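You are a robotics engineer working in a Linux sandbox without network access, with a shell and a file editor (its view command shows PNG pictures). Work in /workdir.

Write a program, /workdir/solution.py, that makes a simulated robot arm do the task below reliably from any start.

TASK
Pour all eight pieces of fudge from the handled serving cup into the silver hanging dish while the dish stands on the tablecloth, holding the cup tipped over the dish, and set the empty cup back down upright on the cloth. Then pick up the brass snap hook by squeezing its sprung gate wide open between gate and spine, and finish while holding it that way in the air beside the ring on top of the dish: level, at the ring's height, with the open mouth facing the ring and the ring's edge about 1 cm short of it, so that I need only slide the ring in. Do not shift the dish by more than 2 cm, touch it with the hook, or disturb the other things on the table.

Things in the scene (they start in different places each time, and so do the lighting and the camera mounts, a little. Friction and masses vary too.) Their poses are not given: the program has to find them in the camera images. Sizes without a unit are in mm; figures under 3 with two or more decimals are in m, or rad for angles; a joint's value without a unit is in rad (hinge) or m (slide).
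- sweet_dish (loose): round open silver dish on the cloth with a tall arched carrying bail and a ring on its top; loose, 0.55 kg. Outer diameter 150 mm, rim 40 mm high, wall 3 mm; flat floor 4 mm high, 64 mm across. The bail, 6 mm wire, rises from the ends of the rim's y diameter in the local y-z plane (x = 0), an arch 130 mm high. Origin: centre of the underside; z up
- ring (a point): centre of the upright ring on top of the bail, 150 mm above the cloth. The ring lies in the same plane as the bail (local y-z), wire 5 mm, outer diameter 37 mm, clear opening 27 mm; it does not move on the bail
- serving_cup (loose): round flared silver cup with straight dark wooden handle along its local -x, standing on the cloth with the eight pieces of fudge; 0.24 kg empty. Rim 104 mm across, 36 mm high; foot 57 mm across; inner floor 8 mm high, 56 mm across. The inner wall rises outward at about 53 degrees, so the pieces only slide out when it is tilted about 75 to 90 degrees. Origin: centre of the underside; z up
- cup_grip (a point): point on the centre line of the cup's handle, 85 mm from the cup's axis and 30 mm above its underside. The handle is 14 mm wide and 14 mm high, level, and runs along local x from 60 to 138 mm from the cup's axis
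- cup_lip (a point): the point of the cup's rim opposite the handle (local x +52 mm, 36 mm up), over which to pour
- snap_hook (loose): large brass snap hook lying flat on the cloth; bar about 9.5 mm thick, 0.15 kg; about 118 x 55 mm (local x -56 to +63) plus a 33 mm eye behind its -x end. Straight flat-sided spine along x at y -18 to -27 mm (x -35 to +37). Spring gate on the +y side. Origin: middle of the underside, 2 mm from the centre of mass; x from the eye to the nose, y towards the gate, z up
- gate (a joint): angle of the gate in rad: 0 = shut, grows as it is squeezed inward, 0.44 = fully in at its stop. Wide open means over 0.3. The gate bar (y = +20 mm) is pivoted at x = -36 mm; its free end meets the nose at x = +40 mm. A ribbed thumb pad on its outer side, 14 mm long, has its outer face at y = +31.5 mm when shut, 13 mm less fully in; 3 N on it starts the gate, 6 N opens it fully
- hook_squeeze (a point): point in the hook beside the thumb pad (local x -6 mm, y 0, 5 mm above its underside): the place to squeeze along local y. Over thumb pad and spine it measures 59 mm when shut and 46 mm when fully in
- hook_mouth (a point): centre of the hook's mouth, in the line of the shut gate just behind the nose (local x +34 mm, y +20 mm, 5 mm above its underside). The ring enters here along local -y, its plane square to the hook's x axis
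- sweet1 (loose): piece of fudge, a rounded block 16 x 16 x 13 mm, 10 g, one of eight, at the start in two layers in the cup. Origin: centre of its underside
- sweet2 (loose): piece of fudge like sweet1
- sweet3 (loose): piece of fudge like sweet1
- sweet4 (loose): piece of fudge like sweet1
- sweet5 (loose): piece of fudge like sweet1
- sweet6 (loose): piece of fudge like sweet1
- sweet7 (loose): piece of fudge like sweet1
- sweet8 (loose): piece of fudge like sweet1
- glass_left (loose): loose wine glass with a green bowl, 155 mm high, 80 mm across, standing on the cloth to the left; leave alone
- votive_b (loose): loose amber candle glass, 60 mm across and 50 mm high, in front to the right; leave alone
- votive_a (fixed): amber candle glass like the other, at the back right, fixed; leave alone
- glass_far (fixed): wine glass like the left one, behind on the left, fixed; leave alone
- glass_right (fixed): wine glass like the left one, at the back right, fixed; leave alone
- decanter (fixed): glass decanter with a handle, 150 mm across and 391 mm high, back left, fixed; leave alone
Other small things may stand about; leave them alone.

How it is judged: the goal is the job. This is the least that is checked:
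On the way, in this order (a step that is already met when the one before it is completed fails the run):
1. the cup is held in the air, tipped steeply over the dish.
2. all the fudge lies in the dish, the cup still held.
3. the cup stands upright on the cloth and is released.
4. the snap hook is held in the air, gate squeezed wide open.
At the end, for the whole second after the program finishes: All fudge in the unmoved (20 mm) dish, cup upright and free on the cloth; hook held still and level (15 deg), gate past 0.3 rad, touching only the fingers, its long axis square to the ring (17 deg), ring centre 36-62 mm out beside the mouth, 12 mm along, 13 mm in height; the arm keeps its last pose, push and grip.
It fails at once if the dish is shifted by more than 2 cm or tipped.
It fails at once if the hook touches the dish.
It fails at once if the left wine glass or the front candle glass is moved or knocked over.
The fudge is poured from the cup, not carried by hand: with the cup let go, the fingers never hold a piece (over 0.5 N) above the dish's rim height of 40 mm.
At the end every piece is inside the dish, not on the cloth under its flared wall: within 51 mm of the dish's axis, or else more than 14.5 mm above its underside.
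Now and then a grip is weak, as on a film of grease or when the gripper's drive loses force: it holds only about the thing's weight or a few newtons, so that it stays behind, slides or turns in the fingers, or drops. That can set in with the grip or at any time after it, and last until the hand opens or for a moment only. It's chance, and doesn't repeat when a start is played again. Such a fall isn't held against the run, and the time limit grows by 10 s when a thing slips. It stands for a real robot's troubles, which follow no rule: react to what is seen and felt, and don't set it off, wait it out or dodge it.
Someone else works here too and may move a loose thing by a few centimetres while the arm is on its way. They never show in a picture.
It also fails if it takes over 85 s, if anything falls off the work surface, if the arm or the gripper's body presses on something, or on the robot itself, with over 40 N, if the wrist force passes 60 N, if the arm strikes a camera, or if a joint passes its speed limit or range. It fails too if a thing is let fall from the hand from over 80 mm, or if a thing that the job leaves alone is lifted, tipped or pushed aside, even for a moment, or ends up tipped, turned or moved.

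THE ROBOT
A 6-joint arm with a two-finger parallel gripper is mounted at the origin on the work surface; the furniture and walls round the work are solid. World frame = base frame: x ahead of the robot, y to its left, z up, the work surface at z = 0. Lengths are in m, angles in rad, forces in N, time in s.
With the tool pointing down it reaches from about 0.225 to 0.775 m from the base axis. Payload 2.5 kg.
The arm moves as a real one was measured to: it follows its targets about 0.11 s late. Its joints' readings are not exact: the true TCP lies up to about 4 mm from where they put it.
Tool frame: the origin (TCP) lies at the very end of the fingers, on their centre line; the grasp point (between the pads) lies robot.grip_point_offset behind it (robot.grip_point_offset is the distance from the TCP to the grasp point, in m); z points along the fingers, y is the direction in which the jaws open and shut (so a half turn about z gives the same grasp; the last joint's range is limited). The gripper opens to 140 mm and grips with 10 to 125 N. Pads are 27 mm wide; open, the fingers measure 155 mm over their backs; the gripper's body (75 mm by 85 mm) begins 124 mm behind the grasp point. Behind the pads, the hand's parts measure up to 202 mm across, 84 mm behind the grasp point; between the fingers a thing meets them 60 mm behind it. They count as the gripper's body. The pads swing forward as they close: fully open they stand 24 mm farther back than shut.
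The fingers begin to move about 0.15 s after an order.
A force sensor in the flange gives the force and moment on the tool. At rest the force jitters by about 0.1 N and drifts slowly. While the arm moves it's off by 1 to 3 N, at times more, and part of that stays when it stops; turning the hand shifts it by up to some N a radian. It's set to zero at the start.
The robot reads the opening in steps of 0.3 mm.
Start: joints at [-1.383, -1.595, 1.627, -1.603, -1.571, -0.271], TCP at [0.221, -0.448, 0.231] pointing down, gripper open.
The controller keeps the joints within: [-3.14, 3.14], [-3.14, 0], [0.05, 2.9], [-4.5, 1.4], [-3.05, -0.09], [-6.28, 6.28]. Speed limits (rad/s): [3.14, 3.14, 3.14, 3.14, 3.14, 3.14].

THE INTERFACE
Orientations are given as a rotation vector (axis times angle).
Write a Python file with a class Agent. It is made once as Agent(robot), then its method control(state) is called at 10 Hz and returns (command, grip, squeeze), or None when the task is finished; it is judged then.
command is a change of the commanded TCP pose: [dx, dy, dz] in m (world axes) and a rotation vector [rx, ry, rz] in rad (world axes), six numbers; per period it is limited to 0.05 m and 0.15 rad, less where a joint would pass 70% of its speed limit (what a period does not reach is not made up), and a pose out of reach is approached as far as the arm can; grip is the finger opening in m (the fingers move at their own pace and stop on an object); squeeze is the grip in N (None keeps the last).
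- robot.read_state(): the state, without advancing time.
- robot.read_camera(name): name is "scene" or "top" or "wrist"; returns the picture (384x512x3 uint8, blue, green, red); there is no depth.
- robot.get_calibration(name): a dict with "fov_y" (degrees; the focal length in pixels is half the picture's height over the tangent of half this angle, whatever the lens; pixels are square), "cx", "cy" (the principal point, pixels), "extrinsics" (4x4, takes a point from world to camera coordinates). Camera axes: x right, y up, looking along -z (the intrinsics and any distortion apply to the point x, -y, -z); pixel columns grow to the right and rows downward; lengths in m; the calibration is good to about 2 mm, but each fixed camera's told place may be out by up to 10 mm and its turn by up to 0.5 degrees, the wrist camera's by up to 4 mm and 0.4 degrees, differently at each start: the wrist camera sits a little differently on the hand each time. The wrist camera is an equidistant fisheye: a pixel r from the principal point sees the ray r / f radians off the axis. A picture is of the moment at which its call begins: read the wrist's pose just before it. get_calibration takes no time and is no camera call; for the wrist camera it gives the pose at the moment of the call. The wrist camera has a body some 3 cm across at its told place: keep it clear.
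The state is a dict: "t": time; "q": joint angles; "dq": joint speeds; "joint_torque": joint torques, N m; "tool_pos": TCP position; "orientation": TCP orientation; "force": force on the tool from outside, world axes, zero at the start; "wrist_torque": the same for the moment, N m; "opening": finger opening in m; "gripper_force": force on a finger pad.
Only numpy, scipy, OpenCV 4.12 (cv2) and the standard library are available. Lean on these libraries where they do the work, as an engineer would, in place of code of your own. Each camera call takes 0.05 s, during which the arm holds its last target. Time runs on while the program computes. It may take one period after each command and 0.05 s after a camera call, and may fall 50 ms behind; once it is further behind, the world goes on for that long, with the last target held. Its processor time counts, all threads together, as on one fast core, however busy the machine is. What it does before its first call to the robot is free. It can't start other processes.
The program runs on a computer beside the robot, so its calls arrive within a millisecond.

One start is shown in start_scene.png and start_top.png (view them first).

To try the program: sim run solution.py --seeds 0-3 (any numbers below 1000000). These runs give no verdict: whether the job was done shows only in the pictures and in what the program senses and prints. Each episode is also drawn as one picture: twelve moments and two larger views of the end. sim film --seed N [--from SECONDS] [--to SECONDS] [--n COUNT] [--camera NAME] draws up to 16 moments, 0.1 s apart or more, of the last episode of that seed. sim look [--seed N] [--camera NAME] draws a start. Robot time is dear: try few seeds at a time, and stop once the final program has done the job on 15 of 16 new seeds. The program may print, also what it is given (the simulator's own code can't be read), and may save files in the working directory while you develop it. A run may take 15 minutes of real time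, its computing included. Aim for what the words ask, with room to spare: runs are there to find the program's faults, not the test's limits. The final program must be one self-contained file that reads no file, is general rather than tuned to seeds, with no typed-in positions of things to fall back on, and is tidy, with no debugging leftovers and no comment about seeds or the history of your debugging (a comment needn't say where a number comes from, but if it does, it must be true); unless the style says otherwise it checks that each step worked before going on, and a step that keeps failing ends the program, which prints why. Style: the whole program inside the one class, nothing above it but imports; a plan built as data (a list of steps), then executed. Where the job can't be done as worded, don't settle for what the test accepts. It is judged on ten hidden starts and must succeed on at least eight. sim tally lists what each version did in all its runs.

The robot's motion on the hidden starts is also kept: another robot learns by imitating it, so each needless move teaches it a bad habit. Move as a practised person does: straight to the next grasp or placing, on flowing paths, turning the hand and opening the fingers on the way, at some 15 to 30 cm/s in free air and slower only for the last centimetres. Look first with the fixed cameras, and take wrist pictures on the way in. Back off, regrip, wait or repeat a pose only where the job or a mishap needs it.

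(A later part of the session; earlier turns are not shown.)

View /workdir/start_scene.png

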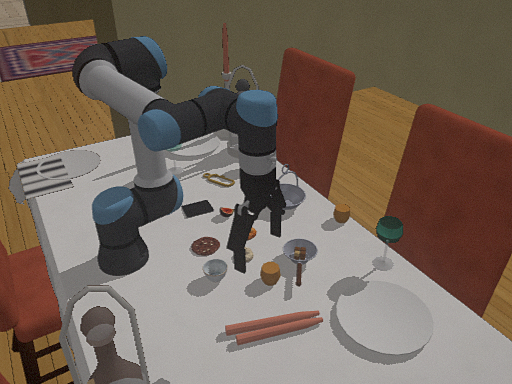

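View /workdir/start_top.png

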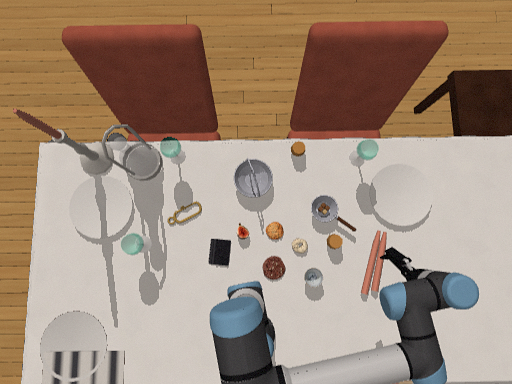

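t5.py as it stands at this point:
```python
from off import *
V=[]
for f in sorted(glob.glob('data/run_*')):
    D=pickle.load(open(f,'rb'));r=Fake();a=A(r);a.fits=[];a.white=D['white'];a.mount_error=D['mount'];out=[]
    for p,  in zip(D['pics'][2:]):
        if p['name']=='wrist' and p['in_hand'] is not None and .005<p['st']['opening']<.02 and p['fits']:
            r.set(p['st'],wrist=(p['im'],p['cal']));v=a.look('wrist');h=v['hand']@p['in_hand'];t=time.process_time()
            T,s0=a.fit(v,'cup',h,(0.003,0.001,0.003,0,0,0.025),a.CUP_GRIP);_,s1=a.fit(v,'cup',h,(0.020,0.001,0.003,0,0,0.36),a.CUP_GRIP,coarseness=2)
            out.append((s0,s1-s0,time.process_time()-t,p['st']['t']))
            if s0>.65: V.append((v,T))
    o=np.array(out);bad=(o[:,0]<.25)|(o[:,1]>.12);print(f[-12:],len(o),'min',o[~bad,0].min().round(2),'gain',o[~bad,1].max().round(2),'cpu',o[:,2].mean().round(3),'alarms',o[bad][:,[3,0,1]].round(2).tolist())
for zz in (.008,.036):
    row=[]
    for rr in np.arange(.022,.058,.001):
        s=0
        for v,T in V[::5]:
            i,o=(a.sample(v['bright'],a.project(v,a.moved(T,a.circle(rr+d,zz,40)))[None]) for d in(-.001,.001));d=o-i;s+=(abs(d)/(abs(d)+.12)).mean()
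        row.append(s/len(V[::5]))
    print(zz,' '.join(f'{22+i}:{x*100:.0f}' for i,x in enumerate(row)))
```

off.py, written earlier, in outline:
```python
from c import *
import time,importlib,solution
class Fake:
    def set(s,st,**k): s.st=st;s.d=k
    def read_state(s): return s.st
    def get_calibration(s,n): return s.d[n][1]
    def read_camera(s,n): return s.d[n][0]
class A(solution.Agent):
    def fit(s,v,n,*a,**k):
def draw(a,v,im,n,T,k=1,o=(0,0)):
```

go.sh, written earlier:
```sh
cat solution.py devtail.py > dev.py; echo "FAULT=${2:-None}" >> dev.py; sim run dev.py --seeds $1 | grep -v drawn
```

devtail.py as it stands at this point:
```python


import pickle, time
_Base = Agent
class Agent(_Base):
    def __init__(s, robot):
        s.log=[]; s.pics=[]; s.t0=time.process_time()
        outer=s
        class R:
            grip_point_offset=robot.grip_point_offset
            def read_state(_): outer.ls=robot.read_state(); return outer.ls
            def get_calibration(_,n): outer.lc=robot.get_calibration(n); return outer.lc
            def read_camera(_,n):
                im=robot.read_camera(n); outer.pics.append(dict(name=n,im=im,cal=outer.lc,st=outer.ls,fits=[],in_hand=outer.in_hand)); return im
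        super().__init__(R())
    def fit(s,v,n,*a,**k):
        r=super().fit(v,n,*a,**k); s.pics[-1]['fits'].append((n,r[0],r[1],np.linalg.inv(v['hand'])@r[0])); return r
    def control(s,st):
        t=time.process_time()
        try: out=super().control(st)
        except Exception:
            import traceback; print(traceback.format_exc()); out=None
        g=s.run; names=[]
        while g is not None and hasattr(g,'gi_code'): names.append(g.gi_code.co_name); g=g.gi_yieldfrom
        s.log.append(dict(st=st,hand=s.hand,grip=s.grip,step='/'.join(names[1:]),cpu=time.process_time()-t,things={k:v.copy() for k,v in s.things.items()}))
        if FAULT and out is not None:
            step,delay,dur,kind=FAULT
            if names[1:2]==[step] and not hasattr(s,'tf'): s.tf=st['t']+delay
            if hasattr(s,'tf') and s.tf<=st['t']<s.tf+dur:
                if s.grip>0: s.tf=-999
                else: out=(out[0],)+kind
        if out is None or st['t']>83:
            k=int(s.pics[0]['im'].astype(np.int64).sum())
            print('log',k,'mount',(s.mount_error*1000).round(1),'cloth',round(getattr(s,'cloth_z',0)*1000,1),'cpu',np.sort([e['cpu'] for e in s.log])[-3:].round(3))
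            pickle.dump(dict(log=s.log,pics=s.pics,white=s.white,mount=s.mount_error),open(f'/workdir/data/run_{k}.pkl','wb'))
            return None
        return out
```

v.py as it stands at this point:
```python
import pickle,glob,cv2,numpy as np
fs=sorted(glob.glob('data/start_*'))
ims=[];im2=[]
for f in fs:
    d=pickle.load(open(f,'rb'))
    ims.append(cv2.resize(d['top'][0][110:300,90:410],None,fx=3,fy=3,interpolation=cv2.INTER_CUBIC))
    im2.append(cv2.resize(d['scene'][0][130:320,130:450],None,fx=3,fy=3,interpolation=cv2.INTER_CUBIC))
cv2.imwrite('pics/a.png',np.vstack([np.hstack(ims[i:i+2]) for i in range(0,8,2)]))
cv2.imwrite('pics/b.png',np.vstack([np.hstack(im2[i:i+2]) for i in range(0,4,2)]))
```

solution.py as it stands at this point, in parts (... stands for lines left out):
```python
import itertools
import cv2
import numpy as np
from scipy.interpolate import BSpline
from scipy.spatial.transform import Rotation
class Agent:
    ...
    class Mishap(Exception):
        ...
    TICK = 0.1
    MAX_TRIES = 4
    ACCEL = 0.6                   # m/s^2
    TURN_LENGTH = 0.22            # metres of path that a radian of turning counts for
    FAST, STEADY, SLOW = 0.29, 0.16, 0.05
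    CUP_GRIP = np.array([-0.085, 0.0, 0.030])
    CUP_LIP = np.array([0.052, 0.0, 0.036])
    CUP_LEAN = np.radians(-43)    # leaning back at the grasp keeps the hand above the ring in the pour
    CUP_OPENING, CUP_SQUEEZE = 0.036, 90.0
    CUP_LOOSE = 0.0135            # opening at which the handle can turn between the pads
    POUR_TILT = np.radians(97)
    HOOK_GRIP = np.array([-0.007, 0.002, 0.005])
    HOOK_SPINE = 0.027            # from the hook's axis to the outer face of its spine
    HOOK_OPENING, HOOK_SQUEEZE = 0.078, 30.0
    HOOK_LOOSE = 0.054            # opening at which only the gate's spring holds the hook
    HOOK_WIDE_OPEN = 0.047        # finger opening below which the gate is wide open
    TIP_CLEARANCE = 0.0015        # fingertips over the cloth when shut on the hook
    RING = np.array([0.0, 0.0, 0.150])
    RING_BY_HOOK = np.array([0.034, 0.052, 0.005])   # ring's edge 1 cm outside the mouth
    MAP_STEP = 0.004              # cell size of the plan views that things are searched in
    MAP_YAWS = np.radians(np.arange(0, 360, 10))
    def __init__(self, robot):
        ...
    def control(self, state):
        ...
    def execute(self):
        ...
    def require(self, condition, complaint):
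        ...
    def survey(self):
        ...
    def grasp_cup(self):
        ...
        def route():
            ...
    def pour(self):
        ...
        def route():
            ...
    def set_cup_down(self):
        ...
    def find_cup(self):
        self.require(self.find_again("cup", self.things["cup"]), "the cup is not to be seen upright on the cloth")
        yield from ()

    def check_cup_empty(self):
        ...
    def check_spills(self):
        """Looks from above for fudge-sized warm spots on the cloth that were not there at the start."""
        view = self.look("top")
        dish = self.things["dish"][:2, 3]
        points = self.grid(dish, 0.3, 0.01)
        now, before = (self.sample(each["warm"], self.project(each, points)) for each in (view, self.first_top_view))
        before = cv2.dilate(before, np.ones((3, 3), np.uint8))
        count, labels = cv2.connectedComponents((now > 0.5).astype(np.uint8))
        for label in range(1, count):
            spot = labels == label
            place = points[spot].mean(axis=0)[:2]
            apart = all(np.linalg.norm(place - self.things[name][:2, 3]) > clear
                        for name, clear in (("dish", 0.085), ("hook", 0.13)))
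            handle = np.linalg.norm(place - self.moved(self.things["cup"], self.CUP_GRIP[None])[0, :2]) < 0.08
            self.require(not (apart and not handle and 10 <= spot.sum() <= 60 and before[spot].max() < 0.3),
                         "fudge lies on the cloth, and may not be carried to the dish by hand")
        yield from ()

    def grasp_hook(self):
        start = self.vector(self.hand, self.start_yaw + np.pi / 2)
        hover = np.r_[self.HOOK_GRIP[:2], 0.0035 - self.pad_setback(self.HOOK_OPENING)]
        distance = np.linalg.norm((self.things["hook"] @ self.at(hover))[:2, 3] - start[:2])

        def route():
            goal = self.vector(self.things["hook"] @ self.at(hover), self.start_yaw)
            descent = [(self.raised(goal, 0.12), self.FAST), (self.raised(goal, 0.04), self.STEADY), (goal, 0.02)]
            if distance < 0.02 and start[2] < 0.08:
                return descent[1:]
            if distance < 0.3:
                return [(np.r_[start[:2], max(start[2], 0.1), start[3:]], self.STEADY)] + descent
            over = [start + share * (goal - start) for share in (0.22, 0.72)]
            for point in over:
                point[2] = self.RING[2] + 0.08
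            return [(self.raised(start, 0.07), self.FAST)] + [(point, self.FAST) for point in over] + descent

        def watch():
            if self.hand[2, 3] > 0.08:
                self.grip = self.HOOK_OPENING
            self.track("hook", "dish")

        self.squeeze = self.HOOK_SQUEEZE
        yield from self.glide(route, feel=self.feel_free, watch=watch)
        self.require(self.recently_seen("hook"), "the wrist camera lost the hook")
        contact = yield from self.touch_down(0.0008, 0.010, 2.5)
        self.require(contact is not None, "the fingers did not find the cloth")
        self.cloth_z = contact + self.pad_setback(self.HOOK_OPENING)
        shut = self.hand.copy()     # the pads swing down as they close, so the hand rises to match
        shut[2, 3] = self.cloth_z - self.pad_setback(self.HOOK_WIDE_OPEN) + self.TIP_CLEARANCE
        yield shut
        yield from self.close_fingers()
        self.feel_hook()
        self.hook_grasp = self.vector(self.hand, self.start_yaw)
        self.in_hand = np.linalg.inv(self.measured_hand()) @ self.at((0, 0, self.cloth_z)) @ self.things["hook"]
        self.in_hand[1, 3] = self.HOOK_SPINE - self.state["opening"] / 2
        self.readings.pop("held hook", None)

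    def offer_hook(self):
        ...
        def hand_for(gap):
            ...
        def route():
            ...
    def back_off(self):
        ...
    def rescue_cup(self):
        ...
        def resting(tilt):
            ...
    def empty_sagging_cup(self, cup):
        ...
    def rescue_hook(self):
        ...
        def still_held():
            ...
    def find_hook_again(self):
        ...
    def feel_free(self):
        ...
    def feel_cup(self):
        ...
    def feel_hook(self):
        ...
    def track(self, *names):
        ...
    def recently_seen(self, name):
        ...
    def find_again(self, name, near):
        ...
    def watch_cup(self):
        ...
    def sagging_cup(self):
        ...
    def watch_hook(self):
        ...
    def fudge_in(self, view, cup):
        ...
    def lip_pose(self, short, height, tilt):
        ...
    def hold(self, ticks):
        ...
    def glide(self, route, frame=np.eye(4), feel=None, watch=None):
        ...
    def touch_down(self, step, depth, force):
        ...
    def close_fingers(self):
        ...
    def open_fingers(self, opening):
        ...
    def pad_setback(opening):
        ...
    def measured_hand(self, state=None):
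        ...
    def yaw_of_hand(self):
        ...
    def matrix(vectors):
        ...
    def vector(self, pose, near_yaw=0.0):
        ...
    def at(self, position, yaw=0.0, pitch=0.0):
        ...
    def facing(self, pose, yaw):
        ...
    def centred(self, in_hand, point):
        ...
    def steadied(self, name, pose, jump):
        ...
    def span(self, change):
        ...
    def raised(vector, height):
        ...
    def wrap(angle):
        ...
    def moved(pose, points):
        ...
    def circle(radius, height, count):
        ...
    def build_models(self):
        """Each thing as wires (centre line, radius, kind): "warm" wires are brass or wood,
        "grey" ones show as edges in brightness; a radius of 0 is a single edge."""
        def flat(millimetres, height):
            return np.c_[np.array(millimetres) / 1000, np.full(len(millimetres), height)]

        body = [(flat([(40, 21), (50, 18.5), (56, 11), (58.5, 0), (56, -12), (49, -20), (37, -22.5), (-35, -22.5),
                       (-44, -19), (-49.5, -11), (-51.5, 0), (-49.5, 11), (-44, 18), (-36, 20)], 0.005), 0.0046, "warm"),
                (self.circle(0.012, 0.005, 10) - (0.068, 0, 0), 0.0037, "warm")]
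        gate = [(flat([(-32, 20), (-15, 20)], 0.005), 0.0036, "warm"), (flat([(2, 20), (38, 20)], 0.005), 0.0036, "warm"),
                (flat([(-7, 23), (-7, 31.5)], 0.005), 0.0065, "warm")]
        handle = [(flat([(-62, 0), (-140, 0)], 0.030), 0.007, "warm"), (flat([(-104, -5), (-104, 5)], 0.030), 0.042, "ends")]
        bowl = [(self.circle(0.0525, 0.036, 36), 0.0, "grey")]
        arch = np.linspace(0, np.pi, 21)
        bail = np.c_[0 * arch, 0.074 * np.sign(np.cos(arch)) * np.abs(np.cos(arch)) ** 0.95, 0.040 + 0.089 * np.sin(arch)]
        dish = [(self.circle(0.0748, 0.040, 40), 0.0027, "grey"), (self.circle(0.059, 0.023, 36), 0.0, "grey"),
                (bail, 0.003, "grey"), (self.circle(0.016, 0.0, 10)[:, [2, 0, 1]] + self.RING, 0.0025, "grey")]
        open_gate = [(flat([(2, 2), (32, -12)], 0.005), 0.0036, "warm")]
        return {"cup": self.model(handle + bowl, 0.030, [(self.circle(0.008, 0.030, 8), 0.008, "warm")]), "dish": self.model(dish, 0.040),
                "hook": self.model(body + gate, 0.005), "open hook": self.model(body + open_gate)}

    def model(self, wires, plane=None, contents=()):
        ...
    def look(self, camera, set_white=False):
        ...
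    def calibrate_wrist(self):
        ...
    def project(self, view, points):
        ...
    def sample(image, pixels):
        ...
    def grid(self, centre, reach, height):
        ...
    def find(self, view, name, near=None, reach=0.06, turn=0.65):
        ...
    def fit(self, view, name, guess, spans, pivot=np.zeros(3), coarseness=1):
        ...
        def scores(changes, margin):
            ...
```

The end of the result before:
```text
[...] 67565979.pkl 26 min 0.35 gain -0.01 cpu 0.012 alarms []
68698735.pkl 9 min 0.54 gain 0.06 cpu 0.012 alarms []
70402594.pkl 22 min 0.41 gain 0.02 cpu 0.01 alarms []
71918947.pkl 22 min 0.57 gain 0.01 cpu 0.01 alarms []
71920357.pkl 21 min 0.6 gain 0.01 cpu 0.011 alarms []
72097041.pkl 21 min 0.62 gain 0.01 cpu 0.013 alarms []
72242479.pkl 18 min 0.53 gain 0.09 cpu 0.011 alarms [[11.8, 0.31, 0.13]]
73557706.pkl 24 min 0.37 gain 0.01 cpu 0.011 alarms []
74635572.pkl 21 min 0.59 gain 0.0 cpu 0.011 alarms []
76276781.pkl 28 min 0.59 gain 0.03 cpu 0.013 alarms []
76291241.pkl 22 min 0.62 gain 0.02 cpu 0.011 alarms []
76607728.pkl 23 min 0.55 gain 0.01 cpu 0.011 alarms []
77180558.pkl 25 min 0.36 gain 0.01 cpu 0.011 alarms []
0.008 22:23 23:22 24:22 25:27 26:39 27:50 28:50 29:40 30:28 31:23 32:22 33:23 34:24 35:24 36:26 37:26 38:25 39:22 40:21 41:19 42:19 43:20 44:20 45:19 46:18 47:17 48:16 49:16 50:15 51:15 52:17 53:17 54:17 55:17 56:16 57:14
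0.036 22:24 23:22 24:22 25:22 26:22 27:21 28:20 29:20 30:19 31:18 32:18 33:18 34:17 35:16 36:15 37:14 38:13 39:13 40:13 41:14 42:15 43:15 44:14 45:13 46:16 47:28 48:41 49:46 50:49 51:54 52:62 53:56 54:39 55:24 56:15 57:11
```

```bash
cd /workdir; sed -i 's/bowl = \[(self.circle(0.0525, 0.036, 36), 0.0, "grey")\]/bowl = [(self.circle(0.0522, 0.036, 36), 0.0, "grey"), (self.circle(0.0275, 0.008, 14), 0.0, "grey")]/' solution.py; OMP_NUM_THREADS=1 python3 t5.py | head -17;  OMP_NUM_THREADS=1 python3 off.py | head -8 | cut -c1-220; sh go.sh 26 "('pour',1.15,0.4,(0.0138,10))"; sh go.sh 28 "('offer_hook',0.4,0.3,(0.066,10))"; sh go.sh 100-107
```

```text
65370086.pkl 21 min 0.4 gain 0.03 cpu 0.012 alarms []
65695392.pkl 22 min 0.47 gain 0.1 cpu 0.012 alarms []
66323388.pkl 21 min 0.58 gain 0.02 cpu 0.012 alarms []
67440923.pkl 8 min 0.68 gain 0.01 cpu 0.019 alarms [[6.81, 0.51, 0.16], [8.06, 0.49, 0.16], [10.31, 0.24, 0.02]]
67565979.pkl 26 min 0.33 gain -0.0 cpu 0.012 alarms []
68698735.pkl 9 min 0.62 gain -0.0 cpu 0.012 alarms []
70402594.pkl 22 min 0.39 gain 0.03 cpu 0.012 alarms []
71918947.pkl 22 min 0.57 gain 0.0 cpu 0.012 alarms []
71920357.pkl 21 min 0.6 gain 0.01 cpu 0.012 alarms []
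72097041.pkl 21 min 0.59 gain -0.0 cpu 0.012 alarms []
72242479.pkl 18 min 0.33 gain 0.11 cpu 0.012 alarms []
73557706.pkl 24 min 0.35 gain 0.02 cpu 0.012 alarms []
74635572.pkl 21 min 0.55 gain 0.01 cpu 0.012 alarms []
76276781.pkl 28 min 0.56 gain 0.11 cpu 0.012 alarms []
76291241.pkl 22 min 0.56 gain 0.01 cpu 0.012 alarms []
76607728.pkl 23 min 0.52 gain 0.01 cpu 0.012 alarms []
77180558.pkl 25 min 0.36 gain 0.01 cpu 0.012 alarms []
71369033.pkl 0.44 [-0.7 -0.4  4.3] {'cup': [0.553, -0.247, 64.275], 'dish': [0.579, -0.024, 86.377], 'hook': [0.517, 0.237, -70.721]} [0.75, 0.36, 0.36, 0.59, 0.52, 0.26, 0.95, 0.3, 0.32]
71941351.pkl 0.43 [-2.7 -0.   2.3] {'cup': [0.491, -0.22, 87.142], 'dish': [0.586, 0.047, 77.319], 'hook': [0.532, 0.267, -102.5]} [0.83, 0.56, 0.77, 0.68, 0.59, 0.28, 0.95, 0.28, 0.26]
76660217.pkl 0.44 [-4.7 -1.2  1.3] {'cup': [0.477, -0.241, 71.438], 'dish': [0.568, 0.067, -74.386], 'hook': [0.498, 0.244, -87.858]} [0.81, 0.7, 0.55, 0.64, 0.53, 0.5, 0.95, 0.32, 0.27]
79121659.pkl 0.43 [-2.   0.1  3.4] {'cup': [0.467, -0.262, 60.377], 'dish': [0.546, -0.038, -86.377], 'hook': [0.524, 0.231, -89.663]} [0.86, 0.76, 0.3, 0.69, 0.36, 0.37, 0.95, 0.32, 0.29]
80230942.pkl 0.43 [-1.  -1.9  1.8] {'cup': [0.533, -0.216, 84.303], 'dish': [0.588, -0.03, 77.667], 'hook': [0.511, 0.305, -119.293]} [0.86, 0.32, 0.57, 0.61, 0.34, 0.49, 0.95, 0.29, 0.29]
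81012111.pkl 0.42 [-0.9  3.8  1.3] {'cup': [0.462, -0.258, 53.585], 'dish': [0.594, 0.038, 90.732], 'hook': [0.455, 0.308, -104.994]} [0.79, 0.75, 0.61, 0.68, 0.33, 0.24, 0.94, 0.29, 0.28]
81442897.pkl 0.42 [-1.1 -2.2 -0.2] {'cup': [0.522, -0.23, 54.301], 'dish': [0.568, -0.023, 78.015], 'hook': [0.486, 0.286, -109.292]} [0.86, 0.37, 0.63, 0.67, 0.52, 0.26, 0.94, 0.33, 0.28]
84526065.pkl 0.43 [-2.   2.2 -1.3] {'cup': [0.501, -0.254, 60.004], 'dish': [0.594, 0.002, 68.608], 'hook': [0.531, 0.274, -92.155]} [0.83, 0.32, 0.71, 0.66, 0.42, 0.29, 0.95, 0.47, 0.28]
seed 26: ran (23.39 s, 0.49 s of it while the program computed)
  peaks (forces smoothed over 0.04 s; joint_speed as a share of its limit): {'wrist_N': 12.05, 'joint_speed': 0.57}
  printed:
    5.8 s, pour: the grip on the cup is weak
    Done after 22.0 s.
    log 77180558 mount [-3.  -2.9  1. ] cloth -2.6 cpu [0.109 0.109 0.454]
1 run
seed 28: ran (28.55 s, 0.4 s of it while the program computed)
  peaks (forces smoothed over 0.04 s; joint_speed as a share of its limit): {'wrist_N': 14.33, 'joint_speed': 0.58}
  printed:
    21.5 s, offer hook: the gate is not squeezed wide open
    21.8 s: the hook has dropped
    Done after 27.2 s.
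    log 73682407 mount [-3.4  3.   0.8] cloth -2.6 cpu [0.064 0.065 0.493]
1 run
seed 100: ran (23.77 s, 0.62 s of it while the program computed)
  peaks (forces smoothed over 0.04 s; joint_speed as a share of its limit): {'wrist_N': 12.52, 'joint_speed': 0.55}
  printed:
    Done after 22.4 s.
    log 69846335 mount [-2.2 -2.   0.7] cloth -2.7 cpu [0.06  0.063 0.74 ]
seed 101: ran (22.89 s, 0.44 s of it while the program computed)
  peaks (forces smoothed over 0.04 s; joint_speed as a share of its limit): {'wrist_N': 11.36, 'joint_speed': 0.59}
  printed:
    Done after 21.5 s.
    log 72079937 mount [-1.4 -1.6  1.8] cloth -2.7 cpu [0.046 0.059 0.54 ]
seed 102: ran (23.21 s, 0.41 s of it while the program computed)
  peaks (forces smoothed over 0.04 s; joint_speed as a share of its limit): {'wrist_N': 11.42, 'joint_speed': 0.56}; upsets: ['snap_hook was moved 26 mm at 16.3 s']
  printed:
    Done after 21.9 s.
    log 71586842 mount [-2.2  3.2 -1.3] cloth -2.7 cpu [0.047 0.056 0.508]
seed 103: ran (23.59 s, 0.54 s of it while the program computed)
  peaks (forces smoothed over 0.04 s; joint_speed as a share of its limit): {'wrist_N': 12.63, 'joint_speed': 0.53}; upsets: ['snap_hook was moved 18 mm at 16.4 s']
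  printed:
    Done after 22.2 s.
    log 75817182 mount [-0.  -1.   0.6] cloth -2.7 cpu [0.051 0.062 0.572]
seed 104: ran (23.17 s, 0.47 s of it while the program computed)
  peaks (forces smoothed over 0.04 s; joint_speed as a share of its limit): {'wrist_N': 12.19, 'joint_speed': 0.59}
  printed:
    Done after 21.8 s.
    log 74588969 mount [-2.7 -1.5  1.2] cloth -2.7 cpu [0.063 0.066 0.52 ]
seed 105: ran (24.15 s, 0.4 s of it while the program computed)
  peaks (forces smoothed over 0.04 s; joint_speed as a share of its limit): {'wrist_N': 11.54, 'joint_speed': 0.56}; upsets: ['snap_hook was moved 29 mm at 17.6 s']
  printed:
    Done after 22.8 s.
    log 73852073 mount [1.6 1.2 2.6] cloth -2.7 cpu [0.06  0.061 0.513]
seed 106: ran (23.21 s, 0.41 s of it while the program computed)
  peaks (forces smoothed over 0.04 s; joint_speed as a share of its limit): {'wrist_N': 14.02, 'joint_speed': 0.55}
  printed:
    Done after 21.8 s.
    log 69760969 mount [-1.8  0.7  2.8] cloth -2.6 cpu [0.063 0.064 0.495]
seed 107: ran (25.17 s, 0.42 s of it while the program computed)
  peaks (forces smoothed over 0.04 s; joint_speed as a share of its limit): {'wrist_N': 12.4, 'joint_speed': 0.57}
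  printed:
    Done after 23.8 s.
    log 62399967 mount [-1.2  1.2 -0.1] cloth -2.6 cpu [0.065 0.065 0.482]
8 run
```

```bash
cd /workdir; sed -i 's/, (self.circle(0.0275, 0.008, 14), 0.0, "grey")\]/]/' solution.py
cat > ver.py <<'E'
from off import *
import sys
out=[]
for k in sys.argv[1:]:
    D=pickle.load(open(f'data/run_{k}.pkl','rb'));r=Fake();a=A(r);a.fits=[];a.white=D['white'];a.mount_error=D['mount']
    def view(p): r.set(p['st'],wrist=(p['im'],p['cal']));return a.look('wrist')
    p=[p for p in D['pics'] if p['fits'] and p['fits'][-1][0]=='open hook'][-1];v=view(p);H=p['fits'][-1][1]
    y,x=np.meshgrid(np.arange(.09,-.04,-.0005),np.arange(.08,-.05,-.0005))
    im=a.sample(p['im'],a.project(v,a.moved(H,np.stack([x,y,0*x+.005],-1))))
    px=lambda x,y:(int((.09-y)*2000),int((.08-x)*2000))
    cv2.rectangle(im,px(.046,.062),px(.022,.036),(0,255,0));cv2.circle(im,px(.034,.02),2,(0,0,255),-1)
    for yy in(.0335,.0705): cv2.line(im,px(.04,yy),px(.028,yy),(0,0,255))
    cv2.putText(im,k,(5,250),0,.5,(0,0,255))
    T=D['log'][-1]['things']['dish'];rel=a.moved(np.linalg.inv(H)@T,np.array([[0,0,.15-.0027]]))[0]
    print(k,'ring in hook',(rel*1000).round(1),'hook roll/pitch',(a.vector(H)[4:]*57.3).round(1),'yaw',round(a.wrap(2*(a.vector(H)[3]-a.vector(T)[3]))/2*57.3,1),'open',round(D['log'][-1]['st']['opening']*1000,1),'dish moved',((T-D['log'][35]['things']['dish'])[:2,3]*1000).round(1),'final glides',sum(1 for e,f in zip(D['log'],D['log'][1:]) if e['step']=='offer_hook/hold' and f['step']=='offer_hook/glide'))
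    c=[p for p in D['pics'] if p['name']=='wrist' and p['st']['opening']>.07 and p['st']['t']>10 and any(f[0]=='dish' and f[2]>.46 for f in p['fits'])]
    p=c[-1];v=view(p);y,x=np.meshgrid(np.arange(.104,-.104,-.0008)[:260],np.arange(.104,-.104,-.0008)[:260])
    im2=a.sample(p['im'],a.project(v,a.moved(T,np.stack([x,y,0*x+.012],-1))))
    out.append(np.hstack([im[:260,:260],im2]))
while len(out)%3: out.append(out[0]*0)
cv2.imwrite('pics/a.png',np.vstack([np.hstack(out[i:i+3]) for i in range(0,len(out),3)]))
E
python3 ver.py 69846335 72079937 71586842 75817182 74588969 73852073 69760969 62399967 77180558; sim film --seed 107 --from 22 --to 25 --n 2 --camera scene
```

View /workdir/pics/a.png

```text
69846335 ring in hook [35.3 52.2  4.6] hook roll/pitch [-0.  -0.2] yaw 0.3 open 44.4 dish moved [-1.9  1.9] final glides 0
72079937 ring in hook [34.2 52.2  5.5] hook roll/pitch [-0.   0.2] yaw -0.0 open 44.4 dish moved [4.7 4.7] final glides 0
71586842 ring in hook [33.7 52.1  5.8] hook roll/pitch [-0.   0.4] yaw 0.4 open 44.4 dish moved [-0.2  3. ] final glides 0
75817182 ring in hook [34.  52.   5.5] hook roll/pitch [-0.   0.2] yaw 0.0 open 44.4 dish moved [1.2 5.1] final glides 0
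74588969 ring in hook [34.  51.   5.1] hook roll/pitch [-0.  -0.2] yaw -0.3 open 44.4 dish moved [0.3 1.2] final glides 0
73852073 ring in hook [34.  52.1  5. ] hook roll/pitch [-0. -0.] yaw 0.0 open 44.4 dish moved [ -9.1 -12.4] final glides 0
69760969 ring in hook [34.  52.2  4.2] hook roll/pitch [-0.  -0.4] yaw 0.0 open 44.4 dish moved [1.2 1. ] final glides 0
62399967 ring in hook [34.  51.9  4.8] hook roll/pitch [-0.  -0.2] yaw 0.4 open 44.4 dish moved [ 2.8 -1. ] final glides 0
77180558 ring in hook [35.8 52.2  4.1] hook roll/pitch [-0.  -0.4] yaw -0.3 open 44.4 dish moved [1.7 8.9] final glides 0
picture: /workdir/pics/part_1_107.png
```

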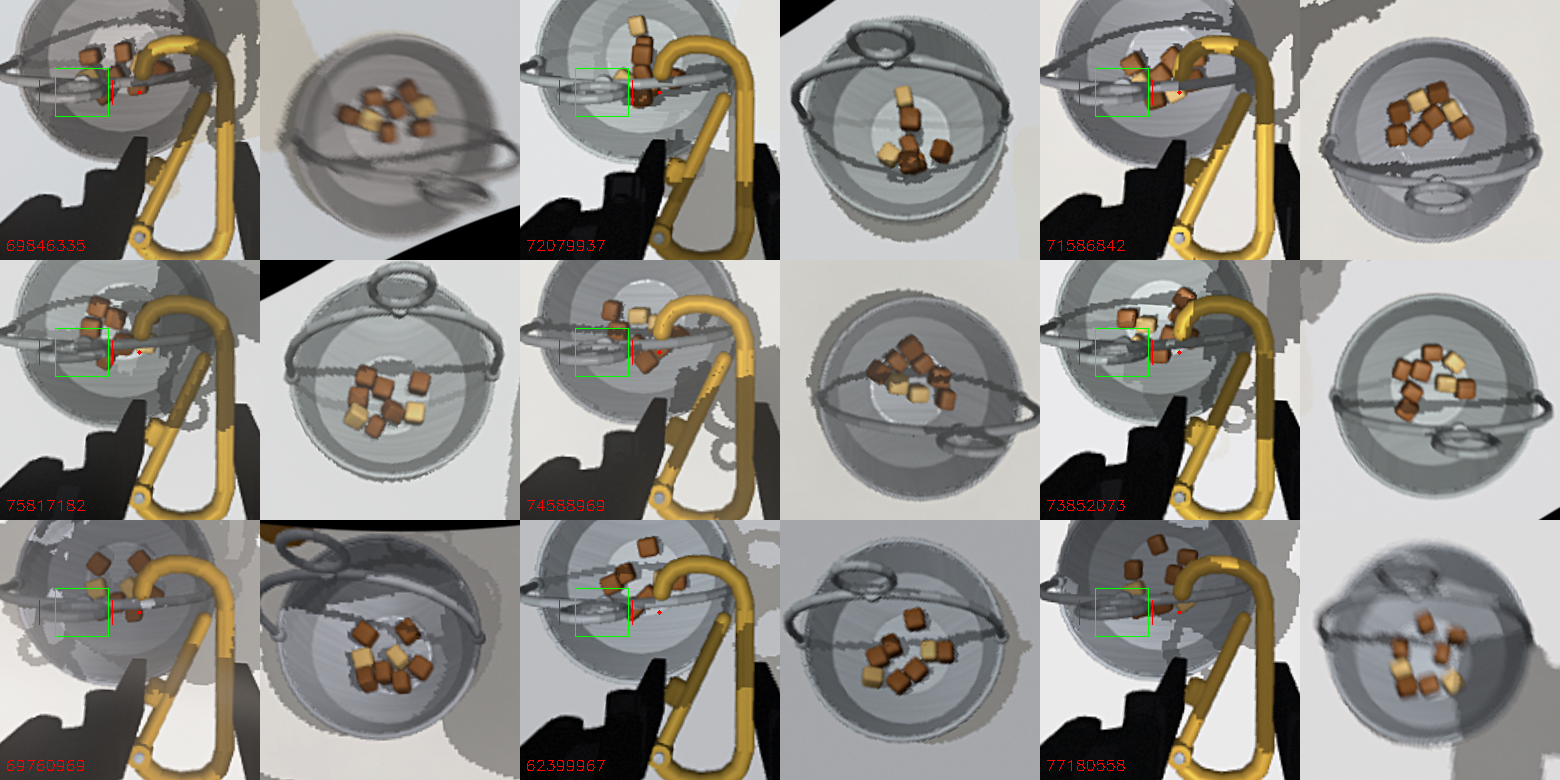

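```bash
cd /workdir; cat > t6.py <<'E'
from off import *
for f in sorted(glob.glob('data/run_*')):
    D=pickle.load(open(f,'rb'));r=Fake();a=A(r);a.fits=[];a.white=D['white'];a.mount_error=D['mount']
    def view(p): r.set(p['st'],**{p['name']:(p['im'],p['cal'])});return a.look(p['name'])
    P=D['pics'];I=[i for i,p in enumerate(P) if p['name']=='top']
    if len(I)<2: continue
    th=D['log'][-1]['things'];pts=a.grid(th['dish'][:2,3],.3,.01)
    now,bef=(a.sample(v['warm'],a.project(v,pts)) for v in (view(P[I[1]]),view(P[I[0]])));bef=cv2.dilate(bef,np.ones((3,3),'u1'))
    n,l=cv2.connectedComponents((now>.5).astype('u1'));sp=[]
    for k in range(1,n):
        m=l==k;d=np.linalg.norm(pts[m].mean(0)[:2]-th['dish'][:2,3])
        if m.sum()<100 and bef[m].max()<.9: sp.append((int(m.sum()),round(float(now[m].max()),1),round(float(bef[m].max()),1),int(d*1000)))
    fr=[]
    for p in P[I[1]-12:I[1]]:
        c=[x for x in p['fits'] if x[0]=='cup']
        if c:
            v=view(p);rim=a.project(v,a.moved(c[0][1],a.circle(.046,.036,24)));m=cv2.fillPoly(np.zeros((384,512),'u1'),[rim.round().astype('i4')],1)>0
            fr.append(((v['warm'][m]>.5).mean(),v['warm'][m].max()))
    tp=next(e['st']['t'] for e in D['log'] if e['step'].startswith('pour'))
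    e=next(e for e in D['log'] if e['st']['t']>tp+1.2)
    print(f[-12:],'cup warm',np.max(fr,0).round(3),'cup score',round(P[I[1]-1]['fits'][0][2],2),'dish err in pour',((e['things']['dish']-th['dish'])[:2,3]*1000).round(1),'hook min',round(min(x[2] for p in P for x in p['fits'] if x[0]=='open hook'),2),'spots',sp)
D=pickle.load(open('data/run_69760969.pkl','rb'));L=D['log'];last=None
for e,g in zip(L,L[1:]):
    if e['step']!=last: print(f"\n{e['st']['t']:.1f} {e['step']}",end=' ');last=e['step']
    print(int(np.linalg.norm(g['st']['tool_pos']-e['st']['tool_pos'])/(g['st']['t']-e['st']['t'])*100),end=' ')
E
python3 t6.py
```

```text
62399967.pkl cup warm [0. 0.] cup score 0.69 dish err in pour [-1.4 -0. ] hook min 0.83 spots [(1, 0.5, 0.5, 308), (5, 0.8, 0.8, 312), (14, 1.0, 0.0, 34), (2, 0.8, 0.0, 24), (73, 1.0, 0.0, 8)]
65370086.pkl cup warm [0. 0.] cup score 0.72 dish err in pour [-0.   0.5] hook min 0.83 spots [(29, 0.7, 0.6, 301), (33, 1.0, 0.0, 11), (52, 1.0, 0.0, 29), (14, 1.0, 0.0, 42)]
65695392.pkl cup warm [0. 0.] cup score 0.66 dish err in pour [-2.2 -2.8] hook min 0.83 spots [(69, 0.8, 0.7, 291), (15, 1.0, 0.0, 36), (11, 1.0, 0.0, 27), (9, 1.0, 0.0, 34), (81, 1.0, 0.0, 7)]
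66323388.pkl cup warm [0. 0.] cup score 0.76 dish err in pour [-1.4 -2.9] hook min 0.81 spots [(21, 1.0, 0.0, 14), (12, 1.0, 0.0, 16), (7, 1.0, 0.0, 29), (10, 1.0, 0.0, 37), (6, 1.0, 0.0, 14), (12, 1.0, 0.0, 29), (10, 1.0, 0.0, 35)]
67440923.pkl cup warm [0.251 1.   ] cup score 0.76 dish err in pour [-0.3 -1. ] hook min 0.81 spots [(16, 1.0, 0.0, 26), (6, 1.0, 0.0, 31), (91, 1.0, 0.0, 12)]
68698735.pkl cup warm [0.274 1.   ] cup score 0.69 dish err in pour [-1.7 -2.4] hook min 0.82 spots [(15, 1.0, 0.0, 10), (5, 0.9, 0.0, 24), (8, 1.0, 0.0, 26), (18, 1.0, 0.0, 25), (3, 0.9, 0.0, 32), (23, 1.0, 0.0, 34), (13, 1.0, 0.0, 47)]
69760969.pkl cup warm [0. 0.] cup score 0.52 dish err in pour [-0.8 -1.6] hook min 0.82 spots [(38, 0.7, 0.7, 312), (1, 0.5, 0.6, 306), (14, 1.0, 0.0, 26), (14, 1.0, 0.0, 27), (89, 1.0, 0.0, 8)]
69846335.pkl cup warm [0. 0.] cup score 0.76 dish err in pour [2.9 0.5] hook min 0.84 spots [(15, 1.0, 0.0, 16), (8, 1.0, 0.0, 36), (70, 1.0, 0.0, 9)]
71586842.pkl cup warm [0. 0.] cup score 0.79 dish err in pour [ 0.6 -3.4] hook min 0.82 spots [(14, 0.6, 0.6, 282), (3, 0.5, 0.5, 268), (19, 1.0, 0.0, 6), (2, 1.0, 0.0, 38), (71, 1.0, 0.0, 29)]
71920357.pkl cup warm [0. 0.] cup score 0.74 dish err in pour [-2.8 -1.2] hook min 0.82 spots [(4, 0.5, 0.5, 264), (2, 0.5, 0.5, 248), (7, 1.0, 0.0, 41), (77, 1.0, 0.0, 21), (1, 0.7, 0.0, 20)]
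72079937.pkl cup warm [0. 0.] cup score 0.76 dish err in pour [-4.  -4.8] hook min 0.83 spots [(1, 0.5, 0.5, 332), (1, 0.5, 0.5, 318), (2, 0.6, 0.4, 348), (39, 0.8, 0.8, 324), (21, 1.0, 0.0, 24), (57, 1.0, 0.0, 17), (13, 1.0, 0.0, 28)]
72242479.pkl cup warm [0.198 1.   ] cup score 0.79 dish err in pour [-0.1 -0.8] hook min 0.81 spots [(9, 0.8, 0.9, 330), (52, 0.8, 0.8, 322), (1, 0.5, 0.5, 312), (15, 1.0, 0.0, 28), (11, 1.0, 0.0, 30), (3, 0.6, 0.0, 22), (61, 1.0, 0.0, 18)]
73557706.pkl cup warm [0. 0.] cup score 0.75 dish err in pour [-1.7 -4.5] hook min 0.79 spots [(5, 0.6, 0.6, 327), (1, 0.5, 0.5, 308), (28, 1.0, 0.0, 36), (10, 1.0, 0.0, 11), (8, 1.0, 0.0, 19), (13, 1.0, 0.0, 41), (32, 1.0, 0.0, 31)]
73682407.pkl cup warm [0. 0.] cup score 0.73 dish err in pour [2.1 1.5] hook min 0.83 spots [(39, 1.0, 0.0, 23), (20, 1.0, 0.0, 18), (43, 1.0, 0.0, 40)]
73852073.pkl cup warm [0. 0.] cup score 0.78 dish err in pour [-0.9  1.4] hook min 0.83 spots [(2, 0.6, 0.6, 338), (28, 0.7, 0.6, 333), (4, 0.5, 0.5, 312), (26, 1.0, 0.0, 6), (11, 1.0, 0.0, 35), (57, 1.0, 0.0, 34), (3, 0.7, 0.0, 28)]
74588969.pkl cup warm [0. 0.] cup score 0.71 dish err in pour [ 0.7 -1.2] hook min 0.84 spots [(5, 0.6, 0.7, 352), (21, 0.8, 0.8, 344), (3, 0.5, 0.6, 334), (3, 0.6, 0.6, 321), (13, 1.0, 0.0, 18), (22, 1.0, 0.0, 8), (57, 1.0, 0.0, 31)]
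74635572.pkl cup warm [0. 0.] cup score 0.76 dish err in pour [-0.4 -4.4] hook min 0.84 spots [(2, 0.6, 0.6, 309), (13, 0.9, 0.8, 308), (1, 0.5, 0.5, 328), (30, 0.8, 0.8, 299), (2, 0.6, 0.6, 292), (32, 1.0, 0.0, 10), (64, 1.0, 0.0, 23)]
75817182.pkl cup warm [0. 0.] cup score 0.7 dish err in pour [-0.9 -5. ] hook min 0.86 spots [(1, 0.5, 0.4, 276), (1, 0.6, 0.5, 267), (10, 0.6, 0.4, 270), (1, 0.6, 0.4, 257), (5, 0.8, 0.0, 19), (8, 1.0, 0.0, 24), (3, 0.8, 0.0, 23), (88, 1.0, 0.0, 35)]
76607728.pkl cup warm [0. 0.] cup score 0.73 dish err in pour [ 1.5 -1.8] hook min 0.85 spots [(26, 1.0, 0.0, 30), (5, 1.0, 0.0, 6), (3, 0.9, 0.0, 45), (40, 1.0, 0.0, 30)]
77180558.pkl cup warm [0.26 1.  ] cup score 0.7 dish err in pour [ 1.1 -0.9] hook min 0.87 spots [(49, 0.7, 0.5, 286), (1, 0.5, 0.2, 313), (11, 1.0, 0.0, 18), (10, 1.0, 0.0, 29), (5, 1.0, 0.0, 19), (58, 1.0, 0.0, 28)]

0.0 grasp_cup/glide 0 3 4 9 13 11 14 15 12 14 15 11 14 15 11 13 15 11 13 15 11 13 15 12 16 17 11 10 8 
3.8 grasp_cup/close_fingers/hold 3 0 0 
4.2 grasp_cup/close_fingers 0 
4.3 pour/glide 0 5 8 12 13 11 14 18 16 20 22 14 9 8 5 5 6 5 5 6 5 5 6 4 5 6 5 5 6 4 5 5 4 4 5 3 4 4 3 
8.8 pour/hold 2 0 
9.0 set_cup_down/glide 0 3 5 10 14 13 15 17 12 13 15 12 14 18 14 18 21 14 14 14 9 9 8 4 
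11.9 set_cup_down/touch_down 0 0 0 0 
12.3 set_cup_down/open_fingers 0 0 0 
12.6 grasp_hook/glide 0 6 8 15 22 19 21 23 17 19 21 15 17 19 14 16 18 14 16 18 14 16 18 14 16 18 14 16 19 14 17 19 15 18 21 16 19 21 16 16 16 10 8 6 3 
17.9 grasp_hook/touch_down 2 0 0 0 0 0 0 0 0 0 
18.9 grasp_hook 0 
19.0 grasp_hook/close_fingers/hold 3 1 0 
19.3 grasp_hook/close_fingers 0 
19.4 offer_hook/glide 1 5 8 16 23 20 24 27 21 24 27 20 22 22 14 12 12 8 5 
21.6 offer_hook/hold 2 0
```

```bash
cd /workdir; python3 - <<'E'
s=open('solution.py').read()
def rep(a,b):
    global s
    assert a in s,a
    s=s.replace(a,b)
def block(a,b,new):
    global s
    i=s.index(a);j=s.index(b,i);s=s[:i]+new+s[j:]
block('''        view = self.look("top")
        dish =''','''    def grasp_hook''','''        view = self.look("top")
        dish = self.things["dish"][:2, 3]
        points = self.grid(dish, 0.3, 0.01)
        now, before = (self.sample(each["warm"], self.project(each, points)) for each in (view, self.first_top_view))
        before = cv2.dilate(before, np.ones((3, 3), np.uint8))
        handle = (self.things["cup"] @ self.at(self.CUP_GRIP))[:2, 3]
        expected = ((dish, 0.085), (handle, 0.08), (self.things["hook"][:2, 3], 0.13))
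        count, labels = cv2.connectedComponents((now > 0.5).astype(np.uint8))
        for label in range(1, count):
            spot = labels == label
            if 8 <= spot.sum() <= 100 and now[spot].max() > 0.95 and before[spot].max() < 0.2:
                place = points[spot].mean(axis=0)[:2]
                self.require(any(np.linalg.norm(place - centre) < radius for centre, radius in expected),
                             "fudge lies on the cloth, and may not be carried to the dish by hand")
        yield from ()

''')
rep('''        self.require(self.find_again("cup", self.things["cup"]), "the cup is not to be seen upright on the cloth")''','''        near = self.things["cup"]
        self.require(self.find_again("cup", near) or self.find(self.look("top"), "cup", near),
                     "the cup is not to be seen upright on the cloth")''')
rep("0.0035 - self.pad_setback","0.002 - self.pad_setback")
rep("(0.0008, 0.010, 2.5)","(0.0008, 0.009, 2.5)")
open('solution.py','w').write(s)
E
sh go.sh 29 "('pour',0.55,0.3,(0.02,10))"; sh go.sh 30 "('offer_hook',0.0,99,(0.0595,10))"; sh go.sh 31 "('pour',2.9,0.3,(0.02,10))"; ls -t pics | head -3
```

```text
seed 29: stopped at 9.61 s: the arm or the gripper's body pressed on something with over 40 N (gripper body/arm wrist3 on glass_right_c5) (9.61 s, 0.39 s of it while the program computed)
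  peaks (forces smoothed over 0.04 s; joint_speed as a share of its limit): {'wrist_N': 43.87, 'joint_speed': 0.38}
  printed:
    5.3 s, pour: the handle is not between the fingers
    7.0 s, check cup is empty: there is still fudge in the cup
1 run
seed 30: ran (26.32 s, 0.57 s of it while the program computed)
  peaks (forces smoothed over 0.04 s; joint_speed as a share of its limit): {'wrist_N': 47.33, 'joint_speed': 0.56}
  printed:
    19.4 s, offer hook: the gate is not squeezed wide open
    Done after 25.0 s.
    log 72237156 mount [-2.2 -1.  -1.1] cloth -2.6 cpu [0.073 0.08  0.876]
1 run
seed 31: ran (16.46 s, 0.26 s of it while the program computed)
  peaks (forces smoothed over 0.04 s; joint_speed as a share of its limit): {'wrist_N': 4.93, 'joint_speed': 0.35}
  printed:
    7.5 s, pour: the handle is not between the fingers
    13.0 s, find cup: the cup is not to be seen upright on the cloth
    13.7 s, find cup: the cup is not to be seen upright on the cloth
    14.4 s, find cup: the cup is not to be seen upright on the cloth
    15.1 s, find cup: the cup is not to be seen upright on the cloth
    Giving up: 'find cup' keeps failing.
    log 67955129 mount [1.3 2.5 2.8] cloth 0.0 cpu [0.197 0.198 0.588]
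1 run
film_46_31.png
film_45_30.png
film_44_29.png
```

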